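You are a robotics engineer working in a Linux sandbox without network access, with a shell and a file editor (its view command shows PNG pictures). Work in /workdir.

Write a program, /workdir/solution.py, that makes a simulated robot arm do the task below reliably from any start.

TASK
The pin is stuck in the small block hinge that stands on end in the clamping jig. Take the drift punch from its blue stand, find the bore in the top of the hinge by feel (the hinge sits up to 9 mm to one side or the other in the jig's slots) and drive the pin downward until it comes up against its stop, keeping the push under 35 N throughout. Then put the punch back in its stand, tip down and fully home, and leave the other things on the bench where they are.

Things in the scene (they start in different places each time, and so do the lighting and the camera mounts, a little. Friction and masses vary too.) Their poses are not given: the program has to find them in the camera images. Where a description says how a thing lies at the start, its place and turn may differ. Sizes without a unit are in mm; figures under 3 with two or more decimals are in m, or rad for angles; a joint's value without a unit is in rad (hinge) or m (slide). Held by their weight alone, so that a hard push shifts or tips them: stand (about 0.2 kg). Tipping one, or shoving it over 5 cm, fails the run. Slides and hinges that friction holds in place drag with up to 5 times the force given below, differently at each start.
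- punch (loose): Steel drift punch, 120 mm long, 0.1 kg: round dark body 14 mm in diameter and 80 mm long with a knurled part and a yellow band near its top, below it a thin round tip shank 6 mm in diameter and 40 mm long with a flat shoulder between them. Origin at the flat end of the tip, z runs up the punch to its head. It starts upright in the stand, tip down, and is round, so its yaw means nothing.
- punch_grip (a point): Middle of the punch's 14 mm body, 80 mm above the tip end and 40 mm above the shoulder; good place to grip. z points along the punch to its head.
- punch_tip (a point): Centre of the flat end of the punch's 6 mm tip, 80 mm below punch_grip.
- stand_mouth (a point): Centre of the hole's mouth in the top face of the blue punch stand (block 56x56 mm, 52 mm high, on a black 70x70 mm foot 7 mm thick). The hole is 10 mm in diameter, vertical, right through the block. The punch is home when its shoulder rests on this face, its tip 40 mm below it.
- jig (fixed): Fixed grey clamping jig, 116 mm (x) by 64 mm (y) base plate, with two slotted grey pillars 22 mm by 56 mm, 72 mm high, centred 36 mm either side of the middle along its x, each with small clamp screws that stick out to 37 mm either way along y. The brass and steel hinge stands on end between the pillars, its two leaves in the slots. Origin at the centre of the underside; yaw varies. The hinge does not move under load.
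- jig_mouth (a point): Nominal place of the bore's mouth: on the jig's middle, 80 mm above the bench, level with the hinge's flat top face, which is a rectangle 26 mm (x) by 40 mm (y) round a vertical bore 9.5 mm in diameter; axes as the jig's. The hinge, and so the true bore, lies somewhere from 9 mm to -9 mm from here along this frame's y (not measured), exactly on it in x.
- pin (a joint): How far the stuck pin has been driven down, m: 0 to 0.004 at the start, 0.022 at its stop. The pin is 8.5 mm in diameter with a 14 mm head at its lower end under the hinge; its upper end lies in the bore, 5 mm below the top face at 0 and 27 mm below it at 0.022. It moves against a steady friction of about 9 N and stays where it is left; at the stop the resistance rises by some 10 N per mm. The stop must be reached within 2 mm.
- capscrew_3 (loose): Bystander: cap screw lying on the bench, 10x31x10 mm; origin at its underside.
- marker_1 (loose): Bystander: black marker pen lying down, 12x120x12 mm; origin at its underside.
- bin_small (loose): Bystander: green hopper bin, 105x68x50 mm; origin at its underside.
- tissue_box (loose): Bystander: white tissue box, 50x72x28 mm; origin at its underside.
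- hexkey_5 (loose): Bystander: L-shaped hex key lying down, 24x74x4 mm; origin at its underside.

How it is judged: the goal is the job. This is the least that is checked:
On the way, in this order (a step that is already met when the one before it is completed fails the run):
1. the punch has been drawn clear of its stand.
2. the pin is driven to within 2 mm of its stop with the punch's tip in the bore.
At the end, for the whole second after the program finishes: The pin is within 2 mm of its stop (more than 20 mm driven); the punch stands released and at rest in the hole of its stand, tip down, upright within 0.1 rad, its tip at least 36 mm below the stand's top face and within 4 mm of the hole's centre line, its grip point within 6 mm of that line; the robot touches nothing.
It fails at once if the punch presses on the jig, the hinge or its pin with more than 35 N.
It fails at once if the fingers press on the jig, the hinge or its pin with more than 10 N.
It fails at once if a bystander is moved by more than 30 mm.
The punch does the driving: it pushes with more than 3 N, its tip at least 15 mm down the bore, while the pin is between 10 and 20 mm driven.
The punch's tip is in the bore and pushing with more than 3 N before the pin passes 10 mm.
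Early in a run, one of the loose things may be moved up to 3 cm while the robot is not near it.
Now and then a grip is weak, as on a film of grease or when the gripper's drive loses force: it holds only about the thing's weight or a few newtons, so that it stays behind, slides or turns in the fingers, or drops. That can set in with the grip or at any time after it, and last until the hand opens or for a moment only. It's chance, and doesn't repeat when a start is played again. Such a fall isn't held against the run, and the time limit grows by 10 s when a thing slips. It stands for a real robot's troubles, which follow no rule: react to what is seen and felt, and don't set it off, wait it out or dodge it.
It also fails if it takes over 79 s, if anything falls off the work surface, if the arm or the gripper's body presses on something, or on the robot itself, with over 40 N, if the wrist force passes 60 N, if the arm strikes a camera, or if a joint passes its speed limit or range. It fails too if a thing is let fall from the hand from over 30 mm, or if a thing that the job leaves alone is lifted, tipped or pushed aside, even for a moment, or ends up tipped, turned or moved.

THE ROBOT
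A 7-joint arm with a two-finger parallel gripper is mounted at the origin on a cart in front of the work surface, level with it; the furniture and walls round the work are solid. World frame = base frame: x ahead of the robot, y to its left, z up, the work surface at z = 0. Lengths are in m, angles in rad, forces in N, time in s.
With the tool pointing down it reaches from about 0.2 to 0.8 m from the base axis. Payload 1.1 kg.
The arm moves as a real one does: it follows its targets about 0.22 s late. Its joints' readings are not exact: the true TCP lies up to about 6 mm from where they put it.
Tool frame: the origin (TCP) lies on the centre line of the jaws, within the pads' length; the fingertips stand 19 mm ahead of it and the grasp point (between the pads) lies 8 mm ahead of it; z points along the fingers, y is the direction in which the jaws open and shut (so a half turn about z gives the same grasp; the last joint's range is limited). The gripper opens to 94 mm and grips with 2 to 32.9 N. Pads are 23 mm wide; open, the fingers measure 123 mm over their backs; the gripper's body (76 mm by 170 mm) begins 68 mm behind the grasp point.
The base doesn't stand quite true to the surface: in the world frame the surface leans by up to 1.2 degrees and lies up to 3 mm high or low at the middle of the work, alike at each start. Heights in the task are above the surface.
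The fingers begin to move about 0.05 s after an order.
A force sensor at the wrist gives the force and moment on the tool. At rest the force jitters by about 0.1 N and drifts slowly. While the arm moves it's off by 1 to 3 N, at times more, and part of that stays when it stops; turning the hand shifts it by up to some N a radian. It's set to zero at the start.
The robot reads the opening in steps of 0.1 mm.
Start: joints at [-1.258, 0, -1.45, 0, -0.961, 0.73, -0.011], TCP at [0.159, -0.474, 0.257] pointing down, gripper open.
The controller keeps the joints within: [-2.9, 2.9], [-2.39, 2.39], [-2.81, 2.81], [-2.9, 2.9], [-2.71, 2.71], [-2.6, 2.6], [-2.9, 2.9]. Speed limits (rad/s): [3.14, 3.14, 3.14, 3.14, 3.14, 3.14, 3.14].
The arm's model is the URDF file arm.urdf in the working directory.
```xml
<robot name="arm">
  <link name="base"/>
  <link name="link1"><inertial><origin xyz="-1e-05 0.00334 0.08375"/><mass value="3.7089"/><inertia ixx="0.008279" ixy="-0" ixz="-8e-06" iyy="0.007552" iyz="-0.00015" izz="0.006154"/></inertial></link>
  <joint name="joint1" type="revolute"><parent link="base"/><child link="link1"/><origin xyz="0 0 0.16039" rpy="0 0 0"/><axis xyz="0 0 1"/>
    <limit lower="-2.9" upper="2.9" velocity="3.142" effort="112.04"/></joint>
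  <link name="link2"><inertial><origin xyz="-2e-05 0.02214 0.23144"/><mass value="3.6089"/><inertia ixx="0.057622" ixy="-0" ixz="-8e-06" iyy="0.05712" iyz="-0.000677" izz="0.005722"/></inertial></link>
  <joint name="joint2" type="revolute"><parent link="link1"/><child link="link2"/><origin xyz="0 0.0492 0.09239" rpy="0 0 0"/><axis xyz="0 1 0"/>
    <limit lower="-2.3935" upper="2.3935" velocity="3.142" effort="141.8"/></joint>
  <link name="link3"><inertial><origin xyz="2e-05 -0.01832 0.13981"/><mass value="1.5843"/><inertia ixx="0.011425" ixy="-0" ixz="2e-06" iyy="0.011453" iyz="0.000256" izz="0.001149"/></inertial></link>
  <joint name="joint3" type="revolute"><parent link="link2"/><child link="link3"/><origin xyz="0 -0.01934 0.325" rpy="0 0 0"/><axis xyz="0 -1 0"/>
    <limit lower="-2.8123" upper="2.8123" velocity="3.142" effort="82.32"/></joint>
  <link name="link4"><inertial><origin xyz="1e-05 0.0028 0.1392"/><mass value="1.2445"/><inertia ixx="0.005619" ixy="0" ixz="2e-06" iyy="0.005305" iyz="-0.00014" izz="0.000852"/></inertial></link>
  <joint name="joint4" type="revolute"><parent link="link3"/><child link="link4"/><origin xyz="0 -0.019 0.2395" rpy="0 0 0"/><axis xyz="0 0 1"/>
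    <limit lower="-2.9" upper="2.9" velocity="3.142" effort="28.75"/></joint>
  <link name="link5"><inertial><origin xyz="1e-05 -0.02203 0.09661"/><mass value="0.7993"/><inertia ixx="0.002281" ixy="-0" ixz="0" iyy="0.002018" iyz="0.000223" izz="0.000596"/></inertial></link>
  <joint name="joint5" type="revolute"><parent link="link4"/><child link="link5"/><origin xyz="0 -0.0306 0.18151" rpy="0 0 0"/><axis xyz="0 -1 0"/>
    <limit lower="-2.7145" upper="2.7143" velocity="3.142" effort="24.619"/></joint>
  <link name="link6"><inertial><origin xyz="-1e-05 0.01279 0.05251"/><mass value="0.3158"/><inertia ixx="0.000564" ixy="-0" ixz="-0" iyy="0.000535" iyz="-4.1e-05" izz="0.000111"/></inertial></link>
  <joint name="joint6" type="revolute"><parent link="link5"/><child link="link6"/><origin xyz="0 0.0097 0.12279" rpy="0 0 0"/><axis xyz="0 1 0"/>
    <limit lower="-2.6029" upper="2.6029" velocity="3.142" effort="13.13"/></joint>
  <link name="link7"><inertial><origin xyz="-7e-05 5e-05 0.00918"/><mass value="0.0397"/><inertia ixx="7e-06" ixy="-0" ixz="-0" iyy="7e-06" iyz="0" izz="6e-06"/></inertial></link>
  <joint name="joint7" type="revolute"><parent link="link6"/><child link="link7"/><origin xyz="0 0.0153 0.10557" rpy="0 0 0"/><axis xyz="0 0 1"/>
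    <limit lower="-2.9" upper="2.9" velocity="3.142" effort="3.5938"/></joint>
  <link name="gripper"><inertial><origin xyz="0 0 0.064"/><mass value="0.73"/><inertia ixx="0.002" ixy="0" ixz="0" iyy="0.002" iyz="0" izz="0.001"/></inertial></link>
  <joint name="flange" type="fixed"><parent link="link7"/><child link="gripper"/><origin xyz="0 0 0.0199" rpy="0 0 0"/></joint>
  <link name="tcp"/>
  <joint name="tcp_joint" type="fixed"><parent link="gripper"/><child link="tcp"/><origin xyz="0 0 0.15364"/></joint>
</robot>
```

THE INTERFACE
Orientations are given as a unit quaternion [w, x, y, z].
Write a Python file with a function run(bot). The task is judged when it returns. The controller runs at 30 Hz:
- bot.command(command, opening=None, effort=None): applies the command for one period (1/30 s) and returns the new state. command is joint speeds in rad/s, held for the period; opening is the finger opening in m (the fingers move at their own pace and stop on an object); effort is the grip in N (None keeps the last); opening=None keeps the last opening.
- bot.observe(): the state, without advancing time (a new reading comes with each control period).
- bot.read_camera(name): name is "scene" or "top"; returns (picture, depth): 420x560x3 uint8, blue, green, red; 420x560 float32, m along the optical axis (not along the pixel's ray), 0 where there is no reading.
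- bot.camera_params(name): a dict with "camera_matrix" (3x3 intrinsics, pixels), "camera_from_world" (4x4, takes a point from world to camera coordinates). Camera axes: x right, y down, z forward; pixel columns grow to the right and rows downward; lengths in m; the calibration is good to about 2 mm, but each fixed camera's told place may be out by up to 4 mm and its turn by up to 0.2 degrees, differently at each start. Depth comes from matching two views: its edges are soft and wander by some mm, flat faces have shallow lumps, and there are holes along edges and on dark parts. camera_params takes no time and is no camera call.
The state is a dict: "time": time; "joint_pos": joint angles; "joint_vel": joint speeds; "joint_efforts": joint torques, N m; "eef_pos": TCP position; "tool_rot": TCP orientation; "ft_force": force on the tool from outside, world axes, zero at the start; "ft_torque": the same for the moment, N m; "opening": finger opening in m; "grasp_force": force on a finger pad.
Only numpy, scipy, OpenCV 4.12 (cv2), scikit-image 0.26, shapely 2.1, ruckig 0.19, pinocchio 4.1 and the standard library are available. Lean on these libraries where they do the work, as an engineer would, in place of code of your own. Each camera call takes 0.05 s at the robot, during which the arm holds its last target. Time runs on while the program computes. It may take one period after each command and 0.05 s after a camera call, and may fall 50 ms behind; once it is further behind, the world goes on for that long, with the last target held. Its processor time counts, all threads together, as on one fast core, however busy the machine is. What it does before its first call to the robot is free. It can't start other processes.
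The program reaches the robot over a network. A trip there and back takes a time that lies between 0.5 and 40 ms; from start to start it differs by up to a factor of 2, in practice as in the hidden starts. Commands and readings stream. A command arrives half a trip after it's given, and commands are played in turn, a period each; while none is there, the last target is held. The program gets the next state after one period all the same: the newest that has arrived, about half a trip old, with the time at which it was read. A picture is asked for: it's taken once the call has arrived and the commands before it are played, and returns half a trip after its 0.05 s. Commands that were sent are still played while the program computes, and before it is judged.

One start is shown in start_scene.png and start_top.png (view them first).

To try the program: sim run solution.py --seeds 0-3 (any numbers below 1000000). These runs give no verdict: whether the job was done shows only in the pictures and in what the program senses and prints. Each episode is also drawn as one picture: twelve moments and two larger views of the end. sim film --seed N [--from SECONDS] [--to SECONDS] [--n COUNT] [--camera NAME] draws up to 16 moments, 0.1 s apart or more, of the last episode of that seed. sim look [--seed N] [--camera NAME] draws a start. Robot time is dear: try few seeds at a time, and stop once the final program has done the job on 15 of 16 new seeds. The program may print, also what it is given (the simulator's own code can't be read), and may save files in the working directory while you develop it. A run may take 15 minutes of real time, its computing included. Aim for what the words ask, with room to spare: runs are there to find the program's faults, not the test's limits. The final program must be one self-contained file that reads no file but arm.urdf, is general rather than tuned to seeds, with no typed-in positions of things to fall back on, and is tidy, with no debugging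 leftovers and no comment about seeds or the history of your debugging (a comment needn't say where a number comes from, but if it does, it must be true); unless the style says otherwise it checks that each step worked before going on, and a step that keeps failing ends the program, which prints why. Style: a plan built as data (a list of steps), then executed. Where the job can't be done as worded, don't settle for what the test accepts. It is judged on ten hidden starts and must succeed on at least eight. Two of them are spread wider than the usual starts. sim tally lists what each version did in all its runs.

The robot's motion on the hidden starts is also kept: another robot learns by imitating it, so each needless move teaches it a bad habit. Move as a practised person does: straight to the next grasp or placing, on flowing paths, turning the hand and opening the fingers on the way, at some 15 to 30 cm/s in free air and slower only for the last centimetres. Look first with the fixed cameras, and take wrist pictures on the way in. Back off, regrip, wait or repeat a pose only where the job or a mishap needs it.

View /workdir/start_scene.png

View /workdir/start_top.png

```bash
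cd /workdir; ls -la; sim --help; sim run --help; sim look --help; sim film --help; nproc; python -V
```

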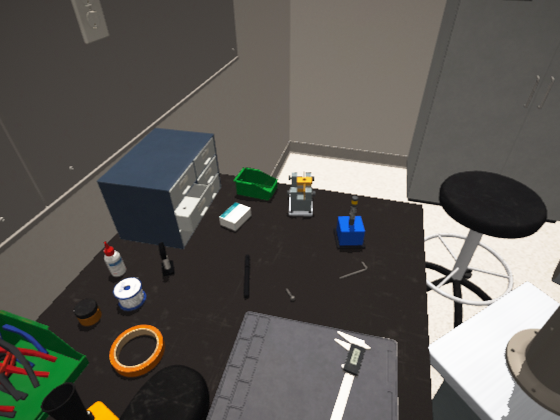

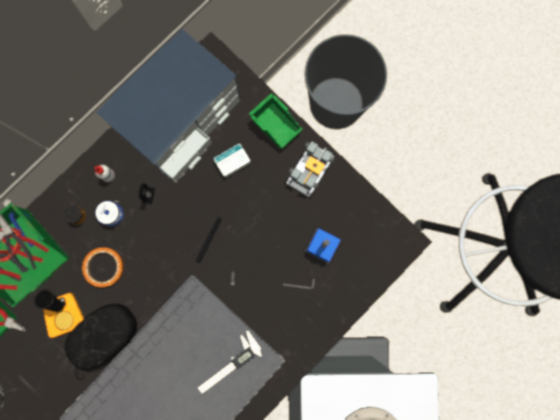

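```text
total 536
drwxr-xr-x  3 agent agent   4096 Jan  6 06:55 .
drwxr-xr-x 23 root  root    4096 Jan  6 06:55 ..
-rw-r--r--  1 agent agent   3451 Jan  1  1970 arm.urdf
drwxr-xr-x  2 agent agent   4096 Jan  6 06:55 pics
-rw-r--r--  1 agent agent 269221 Jan  1  1970 start_scene.png
-rw-r--r--  1 agent agent 258258 Jan  1  1970 start_top.png
usage: sim [-h] {run,look,film,tally} ...

positional arguments:
  {run,look,film,tally}

options:
  -h, --help            show this help message and exit
usage: sim run [-h] [--seeds SEEDS] [--film] program

positional arguments:
  program

options:
  -h, --help     show this help message and exit
  --seeds SEEDS
  --film
usage: sim look [-h] [--seed SEED] [--camera CAMERA]

options:
  -h, --help       show this help message and exit
  --seed SEED
  --camera CAMERA
usage: sim film [-h] [--seed SEED] [--from START] [--to STOP] [--n N]
                [--camera CAMERA]

options:
  -h, --help       show this help message and exit
  --seed SEED
  --from START
  --to STOP
  --n N
  --camera CAMERA
4
Python 3.13.15
```

```bash
cd /workdir; mkdir -p dev; cat > dev/cap.py <<'E'
import numpy as np, pickle, time, os, glob
def run(bot):
    d={'s':bot.observe()}
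    for n in('scene','top'):
        d[n]=[bot.read_camera(n) for _ in range(3)]; d[n+'_p']=bot.camera_params(n)
    print(d['s'], bot.observe()['time'])
    print(d['scene_p'],d['top_p'])
    pickle.dump(d,open('/workdir/dev/cap_%d.pkl'%time.time_ns(),'wb'))
E
sim run dev/cap.py --seeds 0-5; ls dev pics; sim tally
```

```text
seed 0: ran (1.72 s, 0.07 s of it while the program computed)
  peaks (forces smoothed over 0.04 s; joint_speed as a share of its limit): {'wrist_N': 0.02, 'joint_speed': 0.0}
  printed:
    {'time': 0.0, 'joint_pos': array([-1.25750592e+00,  9.75863545e-04, -1.45152192e+00,  8.80000392e-05,
           -9.61322476e-01,  7.29590409e-01, -1.04912137e-02]), 'joint_vel': array([-3.37669594e-04, -1.38321560e-04, -8.69222308e-04, -5.82578637e-05,
            8.45285081e-04,  5.46727409e-04,  3.90659224e-04]), 'joint_efforts': array([ 2.70833904e-02, -1.56391714e+01,  1.57938149e+01, -4.17191559e-01,
            1.35079044e+00, -2.54264638e-03,  3.43453255e-03]), 'eef_pos': array([ 0.15899471, -0.47361069,  0.25667646]), 'tool_rot': array([-7.06476964e-04,  5.83881649e-01,  8.11838279e-01,  5.73667758e-04]), 'ft_force': array([0., 0., 0.]), 'ft_torque': array([-0.00238613, -0.00154344, -0.00358911]), 'grasp_force': 0.0, 'opening': 0.09405} 0.425
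    {'camera_matrix': array([[355.66095872,   0.        , 285.99932613],
           [  0.        , 355.66095872, 208.80442078],
           [  0.        ,   0.        ,   1.        ]]), 'camera_from_world': array([[-0.54895148, -0.83551609, -0.02377272,  0.45077488],
           [-0.51500345,  0.36049563, -0.7776981 ,  0.26781532],
           [ 0.65834924, -0.41467549, -0.62818828,  0.61227008],
           [ 0.        ,  0.        ,  0.        ,  1.        ]])} {'camera_matrix': array([[587.54482166,   0.        , 279.92355563],
           [  0.        , 587.54482166, 208.58692859],
           [  0.        ,   0.        ,   1.        ]]), 'camera_from_world': array([[ 0.00405392, -0.99998802, -0.00274178,  0.218905  ],
           [-0.99060989, -0.00364118, -0.13667039,  0.56605762],
           [ 0.13665877,  0.00327009, -0.99061278,  1.32133138],
           [ 0.        ,  0.        ,  0.        ,  1.        ]])}
seed 1: ran (1.66 s)
  peaks (forces smoothed over 0.04 s; joint_speed as a share of its limit): {'wrist_N': 0.02, 'joint_speed': 0.0}
  printed:
    {'time': 0.0, 'joint_pos': array([-1.25750037e+00,  9.80947183e-04, -1.45152966e+00,  8.24785184e-05,
           -9.61320909e-01,  7.29605082e-01, -1.05021779e-02]), 'joint_vel': array([-2.47781800e-04,  8.99612519e-05,  3.03538539e-04,  4.73513914e-04,
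            9.22445369e-04,  8.01395851e-05,  5.66765796e-04]), 'joint_efforts': array([ 2.75965637e-02, -1.56353529e+01,  1.57956506e+01, -4.12646066e-01,
            1.35419191e+00, -1.07607613e-03,  3.37474516e-03]), 'eef_pos': array([ 0.15899351, -0.47360476,  0.25667022]), 'tool_rot': array([-7.18542579e-04,  5.83875206e-01,  8.11842898e-01,  5.79139818e-04]), 'ft_force': array([0., 0., 0.]), 'ft_torque': array([ 0.00354177, -0.00810342,  0.00239748]), 'grasp_force': 0.0, 'opening': 0.09405} 0.3583
    {'camera_matrix': array([[355.66095872,   0.        , 285.99932613],
           [  0.        , 355.66095872, 208.80442078],
           [  0.        ,   0.        ,   1.        ]]), 'camera_from_world': array([[-0.50665361, -0.86212775, -0.00615293,  0.47821932],
           [-0.53719816,  0.32126551, -0.77987602,  0.29579464],
           [ 0.67432949, -0.39182166, -0.62590377,  0.59847957],
           [ 0.        ,  0.        ,  0.        ,  1.        ]])} {'camera_matrix': array([[587.54482166,   0.        , 279.92355563],
           [  0.        , 587.54482166, 208.58692859],
           [  0.        ,   0.        ,   1.        ]]), 'camera_from_world': array([[-1.92499638e-02, -9.99814336e-01,  8.56304071e-04,
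             2.11332586e-01],
           [-9.93514308e-01,  1.90326539e-02, -1.12102983e-01,
             5.30281588e-01],
           [ 1.12065872e-01, -3.00872872e-03, -9.93696225e-01,
             1.33306659e+00],
           [ 0.00000000e+00,  0.00000000e+00,  0.00000000e+00,
             1.00000000e+00]])}
seed 2: ran (1.67 s)
  peaks (forces smoothed over 0.04 s; joint_speed as a share of its limit): {'wrist_N': 0.02, 'joint_speed': 0.0}
  printed:
    {'time': 0.0, 'joint_pos': array([-1.25749290e+00,  9.81137050e-04, -1.45152609e+00,  8.74827580e-05,
           -9.61326945e-01,  7.29609532e-01, -1.04984811e-02]), 'joint_vel': array([ 6.60207886e-04,  3.35216901e-04,  8.23209978e-06, -5.06389430e-04,
            8.46563322e-04, -2.33505911e-04,  3.76754041e-04]), 'joint_efforts': array([ 2.70145033e-02, -1.56388579e+01,  1.57899436e+01, -4.17233210e-01,
            1.35183656e+00, -2.28349044e-03, -6.95775305e-04]), 'eef_pos': array([ 0.15899812, -0.47360078,  0.25667139]), 'tool_rot': array([-7.19937334e-04,  5.83873432e-01,  8.11844170e-01,  5.83242493e-04]), 'ft_force': array([0., 0., 0.]), 'ft_torque': array([ 0.00089198,  0.00465354, -0.00253449]), 'grasp_force': 0.0, 'opening': 0.09405} 0.375
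    {'camera_matrix': array([[355.66095872,   0.        , 285.99932613],
           [  0.        , 355.66095872, 208.80442078],
           [  0.        ,   0.        ,   1.        ]]), 'camera_from_world': array([[-5.19704057e-01, -8.54346287e-01, -3.39830445e-04,
             4.43463934e-01],
           [-5.39457084e-01,  3.28463425e-01, -7.75304993e-01,
             2.89749689e-01],
           [ 6.62490564e-01, -4.02745826e-01, -6.31586931e-01,
             6.16551583e-01],
           [ 0.00000000e+00,  0.00000000e+00,  0.00000000e+00,
             1.00000000e+00]])} {'camera_matrix': array([[587.54482166,   0.        , 279.92355563],
           [  0.        , 587.54482166, 208.58692859],
           [  0.        ,   0.        ,   1.        ]]), 'camera_from_world': array([[-0.02893096, -0.9995196 , -0.01111583,  0.22469003],
           [-0.99085499,  0.03014283, -0.13152112,  0.54235611],
           [ 0.131793  ,  0.00720915, -0.99125104,  1.34857298],
           [ 0.        ,  0.        ,  0.        ,  1.        ]])}
seed 3: ran (1.84 s, 0.18 s of it while the program computed)
  peaks (forces smoothed over 0.04 s; joint_speed as a share of its limit): {'wrist_N': 0.02, 'joint_speed': 0.0}
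  printed:
    {'time': 0.0, 'joint_pos': array([-1.25749828e+00,  9.80138955e-04, -1.45153163e+00,  8.68523703e-05,
           -9.61313444e-01,  7.29602159e-01, -1.04967320e-02]), 'joint_vel': array([ 0.00033935,  0.00045653, -0.00048145, -0.00036327,  0.00054876,
           -0.00076046,  0.00029659]), 'joint_efforts': array([ 3.08912727e-02, -1.56372272e+01,  1.57919372e+01, -4.20720462e-01,
            1.35173729e+00, -6.71391590e-05,  4.17168175e-03]), 'eef_pos': array([ 0.15899698, -0.47360673,  0.25667022]), 'tool_rot': array([-7.13542696e-04,  5.83876361e-01,  8.11842073e-01,  5.78154524e-04]), 'ft_force': array([0., 0., 0.]), 'ft_torque': array([-0.0023572 , -0.00327694, -0.00501101]), 'grasp_force': 0.0, 'opening': 0.09405} 0.4333
    {'camera_matrix': array([[355.66095872,   0.        , 285.99932613],
           [  0.        , 355.66095872, 208.80442078],
           [  0.        ,   0.        ,   1.        ]]), 'camera_from_world': array([[-0.49308137, -0.86981304,  0.01720589,  0.45556661],
           [-0.55511902,  0.299336  , -0.77604178,  0.31016451],
           [ 0.66986091, -0.39220306, -0.63044676,  0.61142532],
           [ 0.        ,  0.        ,  0.        ,  1.        ]])} {'camera_matrix': array([[587.54482166,   0.        , 279.92355563],
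           [  0.        , 587.54482166, 208.58692859],
           [  0.        ,   0.        ,   1.        ]]), 'camera_from_world': array([[-0.01253869, -0.99986916, -0.01021934,  0.21711063],
           [-0.99275718,  0.01366943, -0.119358  ,  0.543956  ],
           [ 0.11948208,  0.00864873, -0.99279869,  1.34843232],
           [ 0.        ,  0.        ,  0.        ,  1.        ]])}
seed 4: ran (1.67 s)
  peaks (forces smoothed over 0.04 s; joint_speed as a share of its limit): {'wrist_N': 0.02, 'joint_speed': 0.0}
  printed:
    {'time': 0.0, 'joint_pos': array([-1.25749906e+00,  9.81180719e-04, -1.45152766e+00,  9.13002316e-05,
           -9.61319752e-01,  7.29601781e-01, -1.05087695e-02]), 'joint_vel': array([ 9.92995832e-05, -1.56713059e-04, -6.42343378e-04,  8.67135193e-05,
            7.84510065e-04, -5.09581830e-04,  2.94999387e-04]), 'joint_efforts': array([ 2.83848371e-02, -1.56419482e+01,  1.57905418e+01, -4.16532942e-01,
            1.35000021e+00,  2.74348270e-03, -1.62080564e-03]), 'eef_pos': array([ 0.15899791, -0.47360543,  0.25667115]), 'tool_rot': array([-7.13438763e-04,  5.83871576e-01,  8.11845513e-01,  5.80826161e-04]), 'ft_force': array([0., 0., 0.]), 'ft_torque': array([ 0.00930754, -0.00668506,  0.00999523]), 'grasp_force': 0.0, 'opening': 0.09405} 0.3667
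    {'camera_matrix': array([[355.66095872,   0.        , 285.99932613],
           [  0.        , 355.66095872, 208.80442078],
           [  0.        ,   0.        ,   1.        ]]), 'camera_from_world': array([[-0.5273718 , -0.84962628,  0.0037645 ,  0.46565476],
           [-0.54496709,  0.33486082, -0.76868661,  0.29383715],
           [ 0.65183576, -0.40743517, -0.63961451,  0.63162671],
           [ 0.        ,  0.        ,  0.        ,  1.        ]])} {'camera_matrix': array([[587.54482166,   0.        , 279.92355563],
           [  0.        , 587.54482166, 208.58692859],
           [  0.        ,   0.        ,   1.        ]]), 'camera_from_world': array([[-3.13797035e-02, -9.99507515e-01, -2.03015535e-04,
             2.15928683e-01],
           [-9.89868104e-01,  3.11052124e-02, -1.38540981e-01,
             5.64445273e-01],
           [ 1.38479066e-01, -4.14641629e-03, -9.90356681e-01,
             1.31583083e+00],
           [ 0.00000000e+00,  0.00000000e+00,  0.00000000e+00,
             1.00000000e+00]])}
seed 5: ran (1.66 s)
  peaks (forces smoothed over 0.04 s; joint_speed as a share of its limit): {'wrist_N': 0.02, 'joint_speed': 0.0}
  printed:
    {'time': 0.0, 'joint_pos': array([-1.25749787e+00,  9.75298907e-04, -1.45152910e+00,  7.83931577e-05,
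           -9.61318699e-01,  7.29594811e-01, -1.05104496e-02]), 'joint_vel': array([-2.44739877e-05, -4.28629013e-04, -1.73219460e-04, -6.78402213e-05,
            8.19705532e-04, -1.16172078e-03, -6.13923718e-05]), 'joint_efforts': array([ 2.99775225e-02, -1.56428757e+01,  1.57940415e+01, -4.22478094e-01,
            1.34931115e+00, -3.23180789e-03,  4.99280330e-03]), 'eef_pos': array([ 0.15899441, -0.4736085 ,  0.25667352]), 'tool_rot': array([-7.12213839e-04,  5.83871034e-01,  8.11845909e-01,  5.71972419e-04]), 'ft_force': array([0., 0., 0.]), 'ft_torque': array([-0.00078659,  0.00210546,  0.00337508]), 'grasp_force': 0.0, 'opening': 0.09405} 0.3583
    {'camera_matrix': array([[355.66095872,   0.        , 285.99932613],
           [  0.        , 355.66095872, 208.80442078],
           [  0.        ,   0.        ,   1.        ]]), 'camera_from_world': array([[-0.51445426, -0.85742956, -0.01230319,  0.48187954],
           [-0.50626371,  0.3152738 , -0.80268268,  0.30366348],
           [ 0.69212273, -0.40671486, -0.59627942,  0.59727617],
           [ 0.        ,  0.        ,  0.        ,  1.        ]])} {'camera_matrix': array([[587.54482166,   0.        , 279.92355563],
           [  0.        , 587.54482166, 208.58692859],
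           [  0.        ,   0.        ,   1.        ]]), 'camera_from_world': array([[-1.83902641e-02, -9.99824276e-01, -3.63529068e-03,
             2.15785138e-01],
           [-9.89448139e-01,  1.87217949e-02, -1.43672802e-01,
             5.52339354e-01],
           [ 1.43715614e-01,  9.54750831e-04, -9.89618568e-01,
             1.34475122e+00],
           [ 0.00000000e+00,  0.00000000e+00,  0.00000000e+00,
             1.00000000e+00]])}
6 run
dev:
cap.py
cap_1799218622922095378.pkl
cap_1799218623389673912.pkl
cap_1799218623533575389.pkl
cap_1799218623924047498.pkl
cap_1799218632729393499.pkl
cap_1799218632791353166.pkl

pics:
version 1, dev/cap.py: 6 runs, on seeds 0-5; peak wrist force 0 N, highest fall 0 mm, largest shift of a thing to be left alone 0 mm
The program as it stands hasn't run.
```

```bash
cd /workdir; cat > dev/view.py <<'E'
import numpy as np,pickle,glob,cv2
fs=sorted(glob.glob('dev/cap_*.pkl'))
rows=[]
for f in fs:
    d=pickle.load(open(f,'rb'))
    rows.append(np.hstack([d['scene'][0][0],d['top'][0][0]]))
cv2.imwrite('dev/a.png',np.hstack([np.vstack(rows[:3]),np.vstack(rows[3:6])]))
E
python dev/view.py
```

View /workdir/dev/a.png

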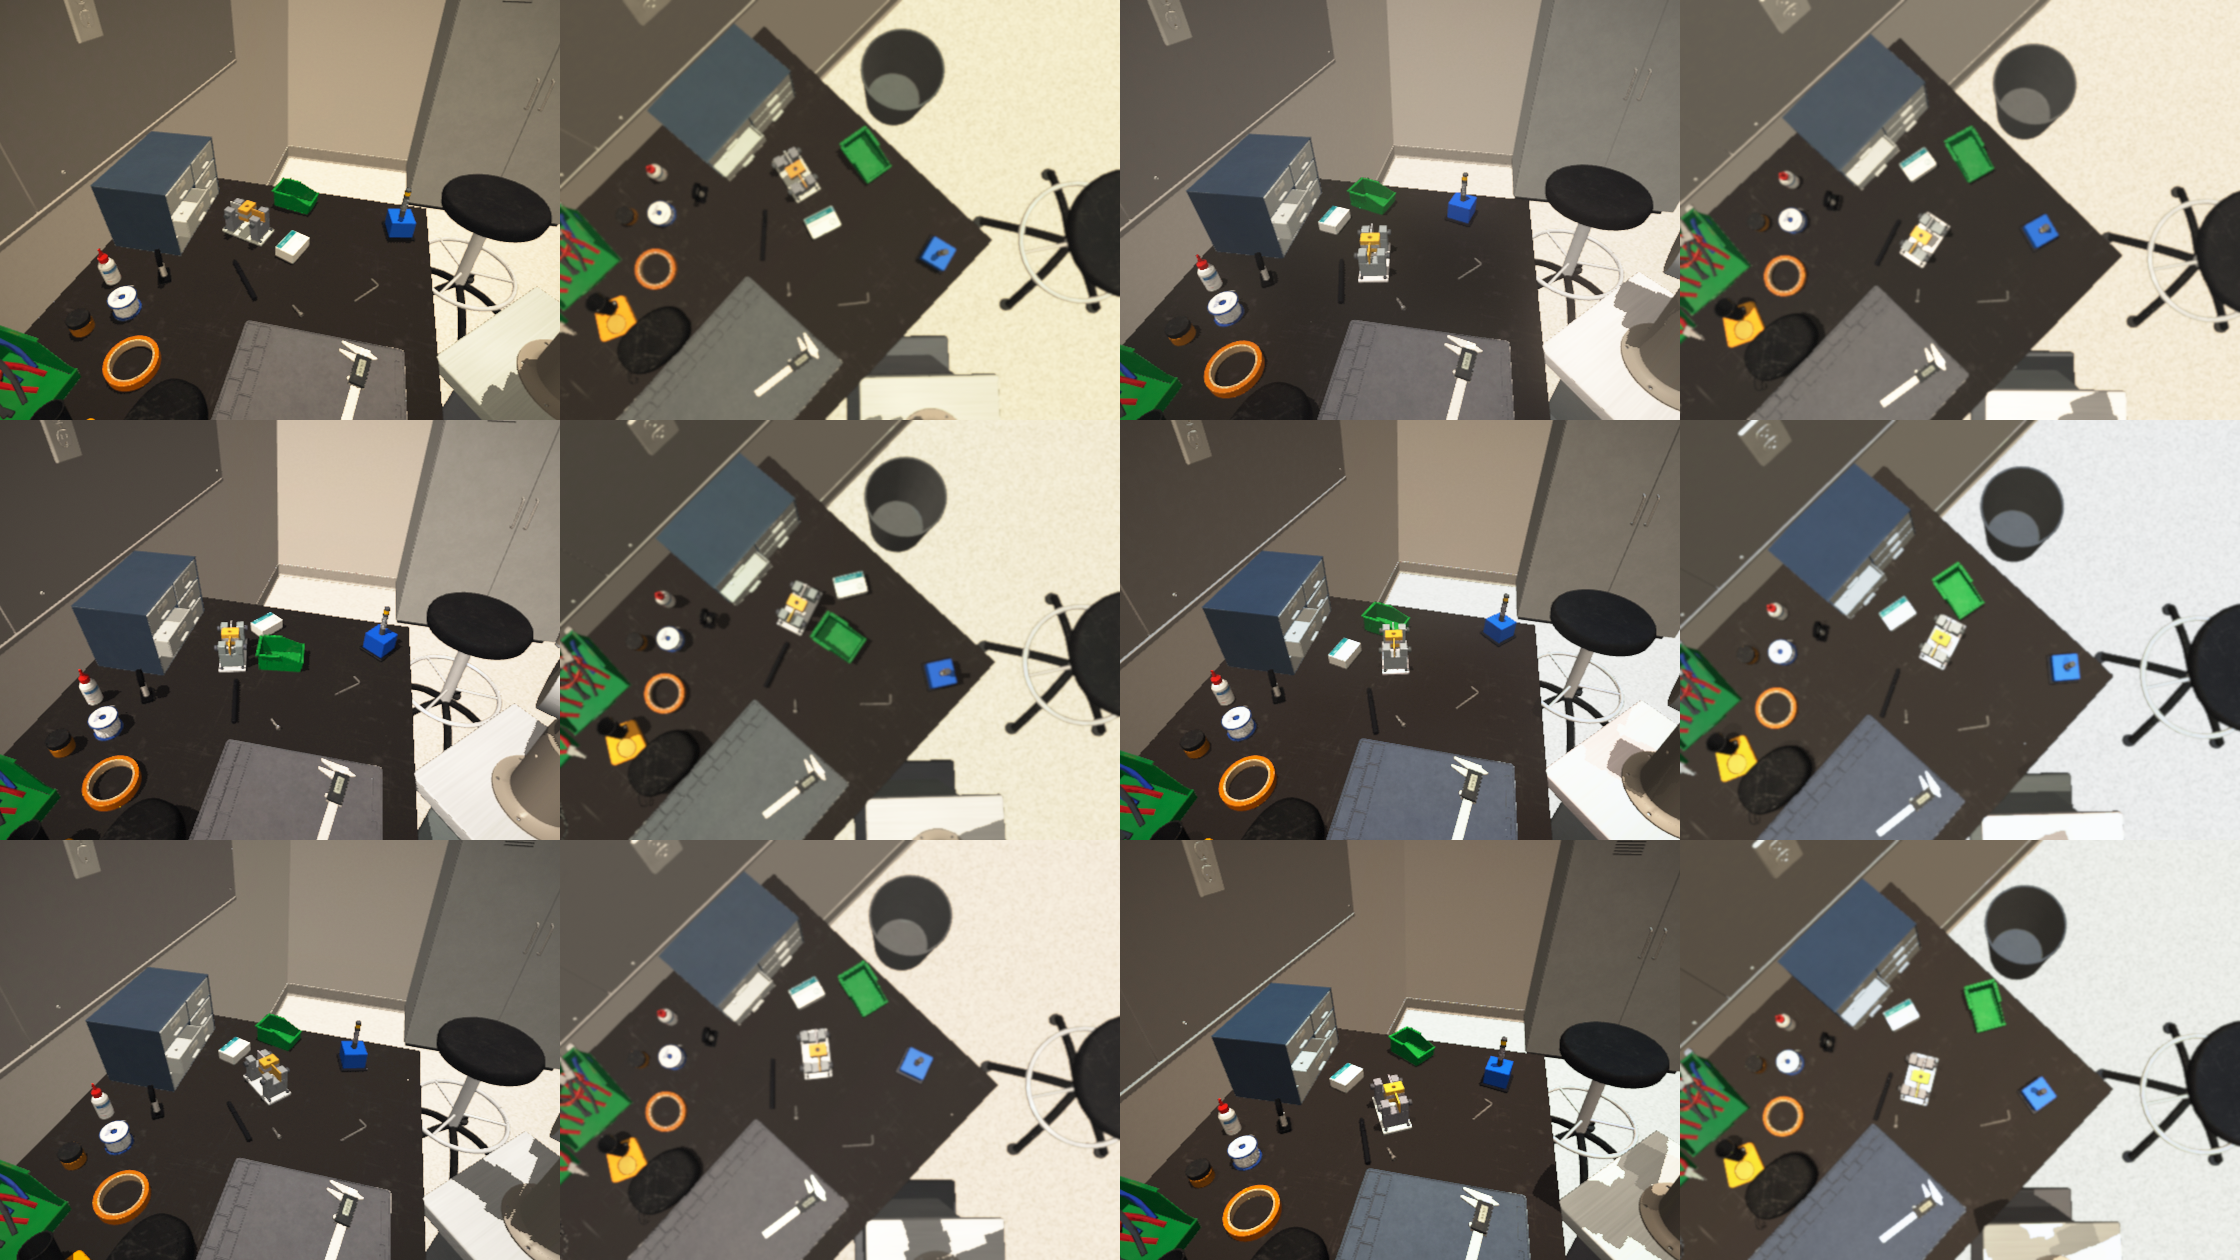

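```bash
cd /workdir; cat > dev/view2.py <<'E'
import numpy as np,pickle,glob,cv2
fs=sorted(glob.glob('dev/cap_*.pkl'))
def cloud(dep,p):
    K=p['camera_matrix'];T=np.linalg.inv(p['camera_from_world'])
    v,u=np.indices(dep.shape)
    P=np.stack([(u-K[0,2])/K[0,0]*dep,(v-K[1,2])/K[1,1]*dep,dep],-1)
    return P@T[:3,:3].T+T[:3,3]
def proj(X,p):
    c=p['camera_from_world']@np.r_[X,1];u=p['camera_matrix']@c[:3];return u[:2]/u[2]
rows=[]
for f in fs:
    d=pickle.load(open(f,'rb'))
    im,dep=d['top'][0];P=cloud(dep,d['top_p']);h=cv2.cvtColor(im,cv2.COLOR_BGR2HSV)
    box=(P[...,0]>.2)&(P[...,1]<.15)&(P[...,2]>.03)&(P[...,2]<.1)&(dep>0)
    b=box&(abs(h[...,0].astype(int)-110)<10)&(h[...,1]>130)&(h[...,2]>130)
    y=box&(abs(h[...,0].astype(int)-24)<10)&(h[...,1]>120)&(h[...,2]>150)
    S=np.median(P[b],0);J=np.median(P[y],0);print(S.round(4),J.round(4),np.linalg.inv(d['top_p']['camera_from_world'])[:3,3],np.linalg.inv(d['scene_p']['camera_from_world'])[:3,3])
    r=[]
    for X in(S+[0,0,.02],J):
      for n in('scene','top'):
        im,dep=d[n][0];P=cloud(dep,d[n+'_p']);u,v=proj(X,d[n+'_p']).astype(int)
        z=cv2.applyColorMap(np.clip((P[...,2]+.01)/.15*255,0,255).astype('u1'),cv2.COLORMAP_TURBO);z[dep==0]=0
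        for a in(im,z): r.append(cv2.resize(a[v-32:v+32,u-32:u+32],None,fx=4,fy=4,interpolation=cv2.INTER_NEAREST))
    rows.append(np.hstack(r))
    print(np.abs(d['top'][0][1]-d['top'][1][1]).mean(),np.median(np.abs(d['top'][0][1]-d['top'][1][1])),np.abs(d['top'][0][0].astype(int)-d['top'][1][0]).mean())
cv2.imwrite('dev/a.png',np.vstack(rows))
E
python dev/view2.py; sim look --seed 0 --camera foo; ls pics
```

View /workdir/dev/a.png

```text
[ 0.4258 -0.0169  0.0541] [nan nan nan] [0.38151922 0.20521152 1.38392842] [-0.00238054  0.55175479  0.60821622]
numpy/_core/fromnumeric.py:3860: RuntimeWarning: Mean of empty slice.
  return _methods._mean(a, axis=axis, dtype=dtype,
numpy/_core/_methods.py:136: RuntimeWarning: invalid value encountered in divide
  ret = um.true_divide(
/workdir/dev/view2.py:21: RuntimeWarning: invalid value encountered in cast
  im,dep=d[n][0];P=cloud(dep,d[n+'_p']);u,v=proj(X,d[n+'_p']).astype(int)
/workdir/dev/view2.py:23: RuntimeWarning: overflow encountered in scalar subtract
  for a in(im,z): r.append(cv2.resize(a[v-32:v+32,u-32:u+32],None,fx=4,fy=4,interpolation=cv2.INTER_NEAREST))
Traceback (most recent call last):
  File "/workdir/dev/view2.py", line 23, in <module>
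    for a in(im,z): r.append(cv2.resize(a[v-32:v+32,u-32:u+32],None,fx=4,fy=4,interpolation=cv2.INTER_NEAREST))
                             ~~~~~~~~~~^^^^^^^^^^^^^^^^^^^^^^^^^^^^^^^^^^^^^^^^^^^^^^^^^^^^^^^^^^^^^^^^^^^^^^^
cv2.error: OpenCV(4.12.0) /io/opencv/modules/imgproc/src/resize.cpp:4208: error: (-215:Assertion failed) !ssize.empty() in function 'resize'

refused: cameras: scene, top
```

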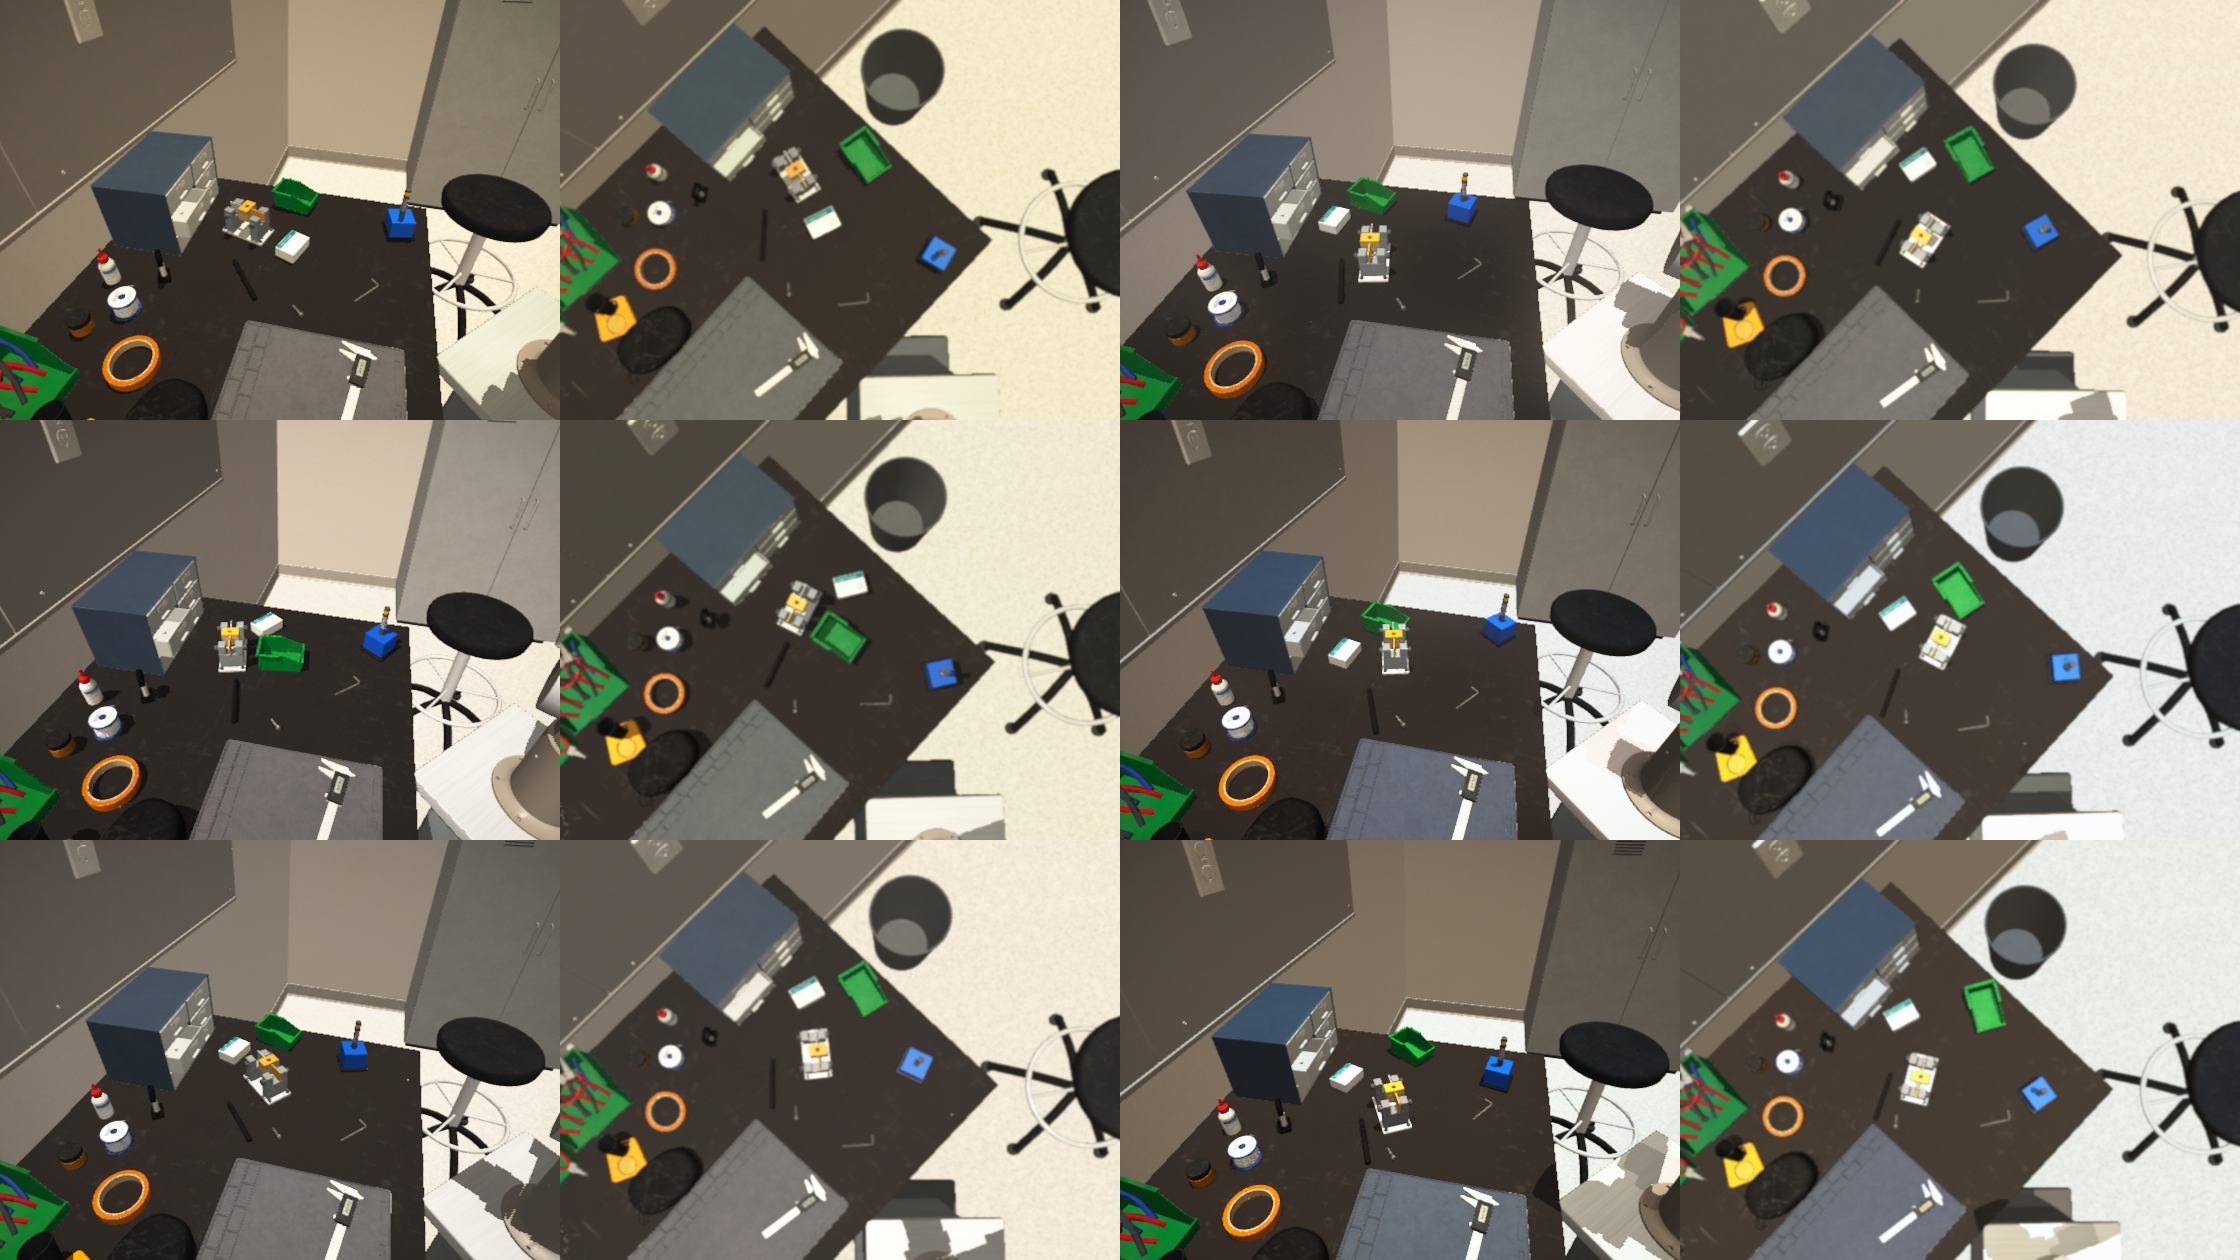

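```bash
cd /workdir; sed -i 's/P\[...,1\]<.15/P[...,1]<.45/' dev/view2.py; python dev/view2.py
```

View /workdir/dev/a.png

```text
[ 0.4258 -0.0169  0.0541] [0.6194 0.2983 0.0765] [0.38151922 0.20521152 1.38392842] [-0.00238054  0.55175479  0.60821622]
0.0685257 0.004015565 0.3821230158730159
[ 0.4336 -0.0157  0.0515] [0.6042 0.3072 0.0781] [0.36616427 0.19851188 1.41060327] [-0.02168208  0.53201317  0.61420101]
0.06611542 0.004099369 0.38888321995464853
[0.5048 0.0405 0.052 ] [0.5383 0.2598 0.0784] [0.38162501 0.19798444 1.40586606] [-0.0127603   0.54321725  0.61833331]
0.06539639 0.004096687 0.36027919501133787
[0.5121 0.0414 0.0531] [0.4981 0.3099 0.076 ] [0.37928333 0.21664263 1.38689127] [-0.01770819  0.53397681  0.6036165 ]
0.065862544 0.0040314198 0.3639271541950113
[ 0.4725 -0.0308  0.0489] [0.5461 0.2414 0.0717] [0.38328713 0.20372113 1.38138449] [-0.00601211  0.5545849   0.62811334]
0.06240168 0.004092157 0.3466624149659864
[0.4446 0.0318 0.05  ] [0.4859 0.297  0.0816] [0.35721774 0.20412253 1.41093136] [-0.01174963  0.56036171  0.60581756]
0.067968346 0.004135728 0.3538336167800454
```

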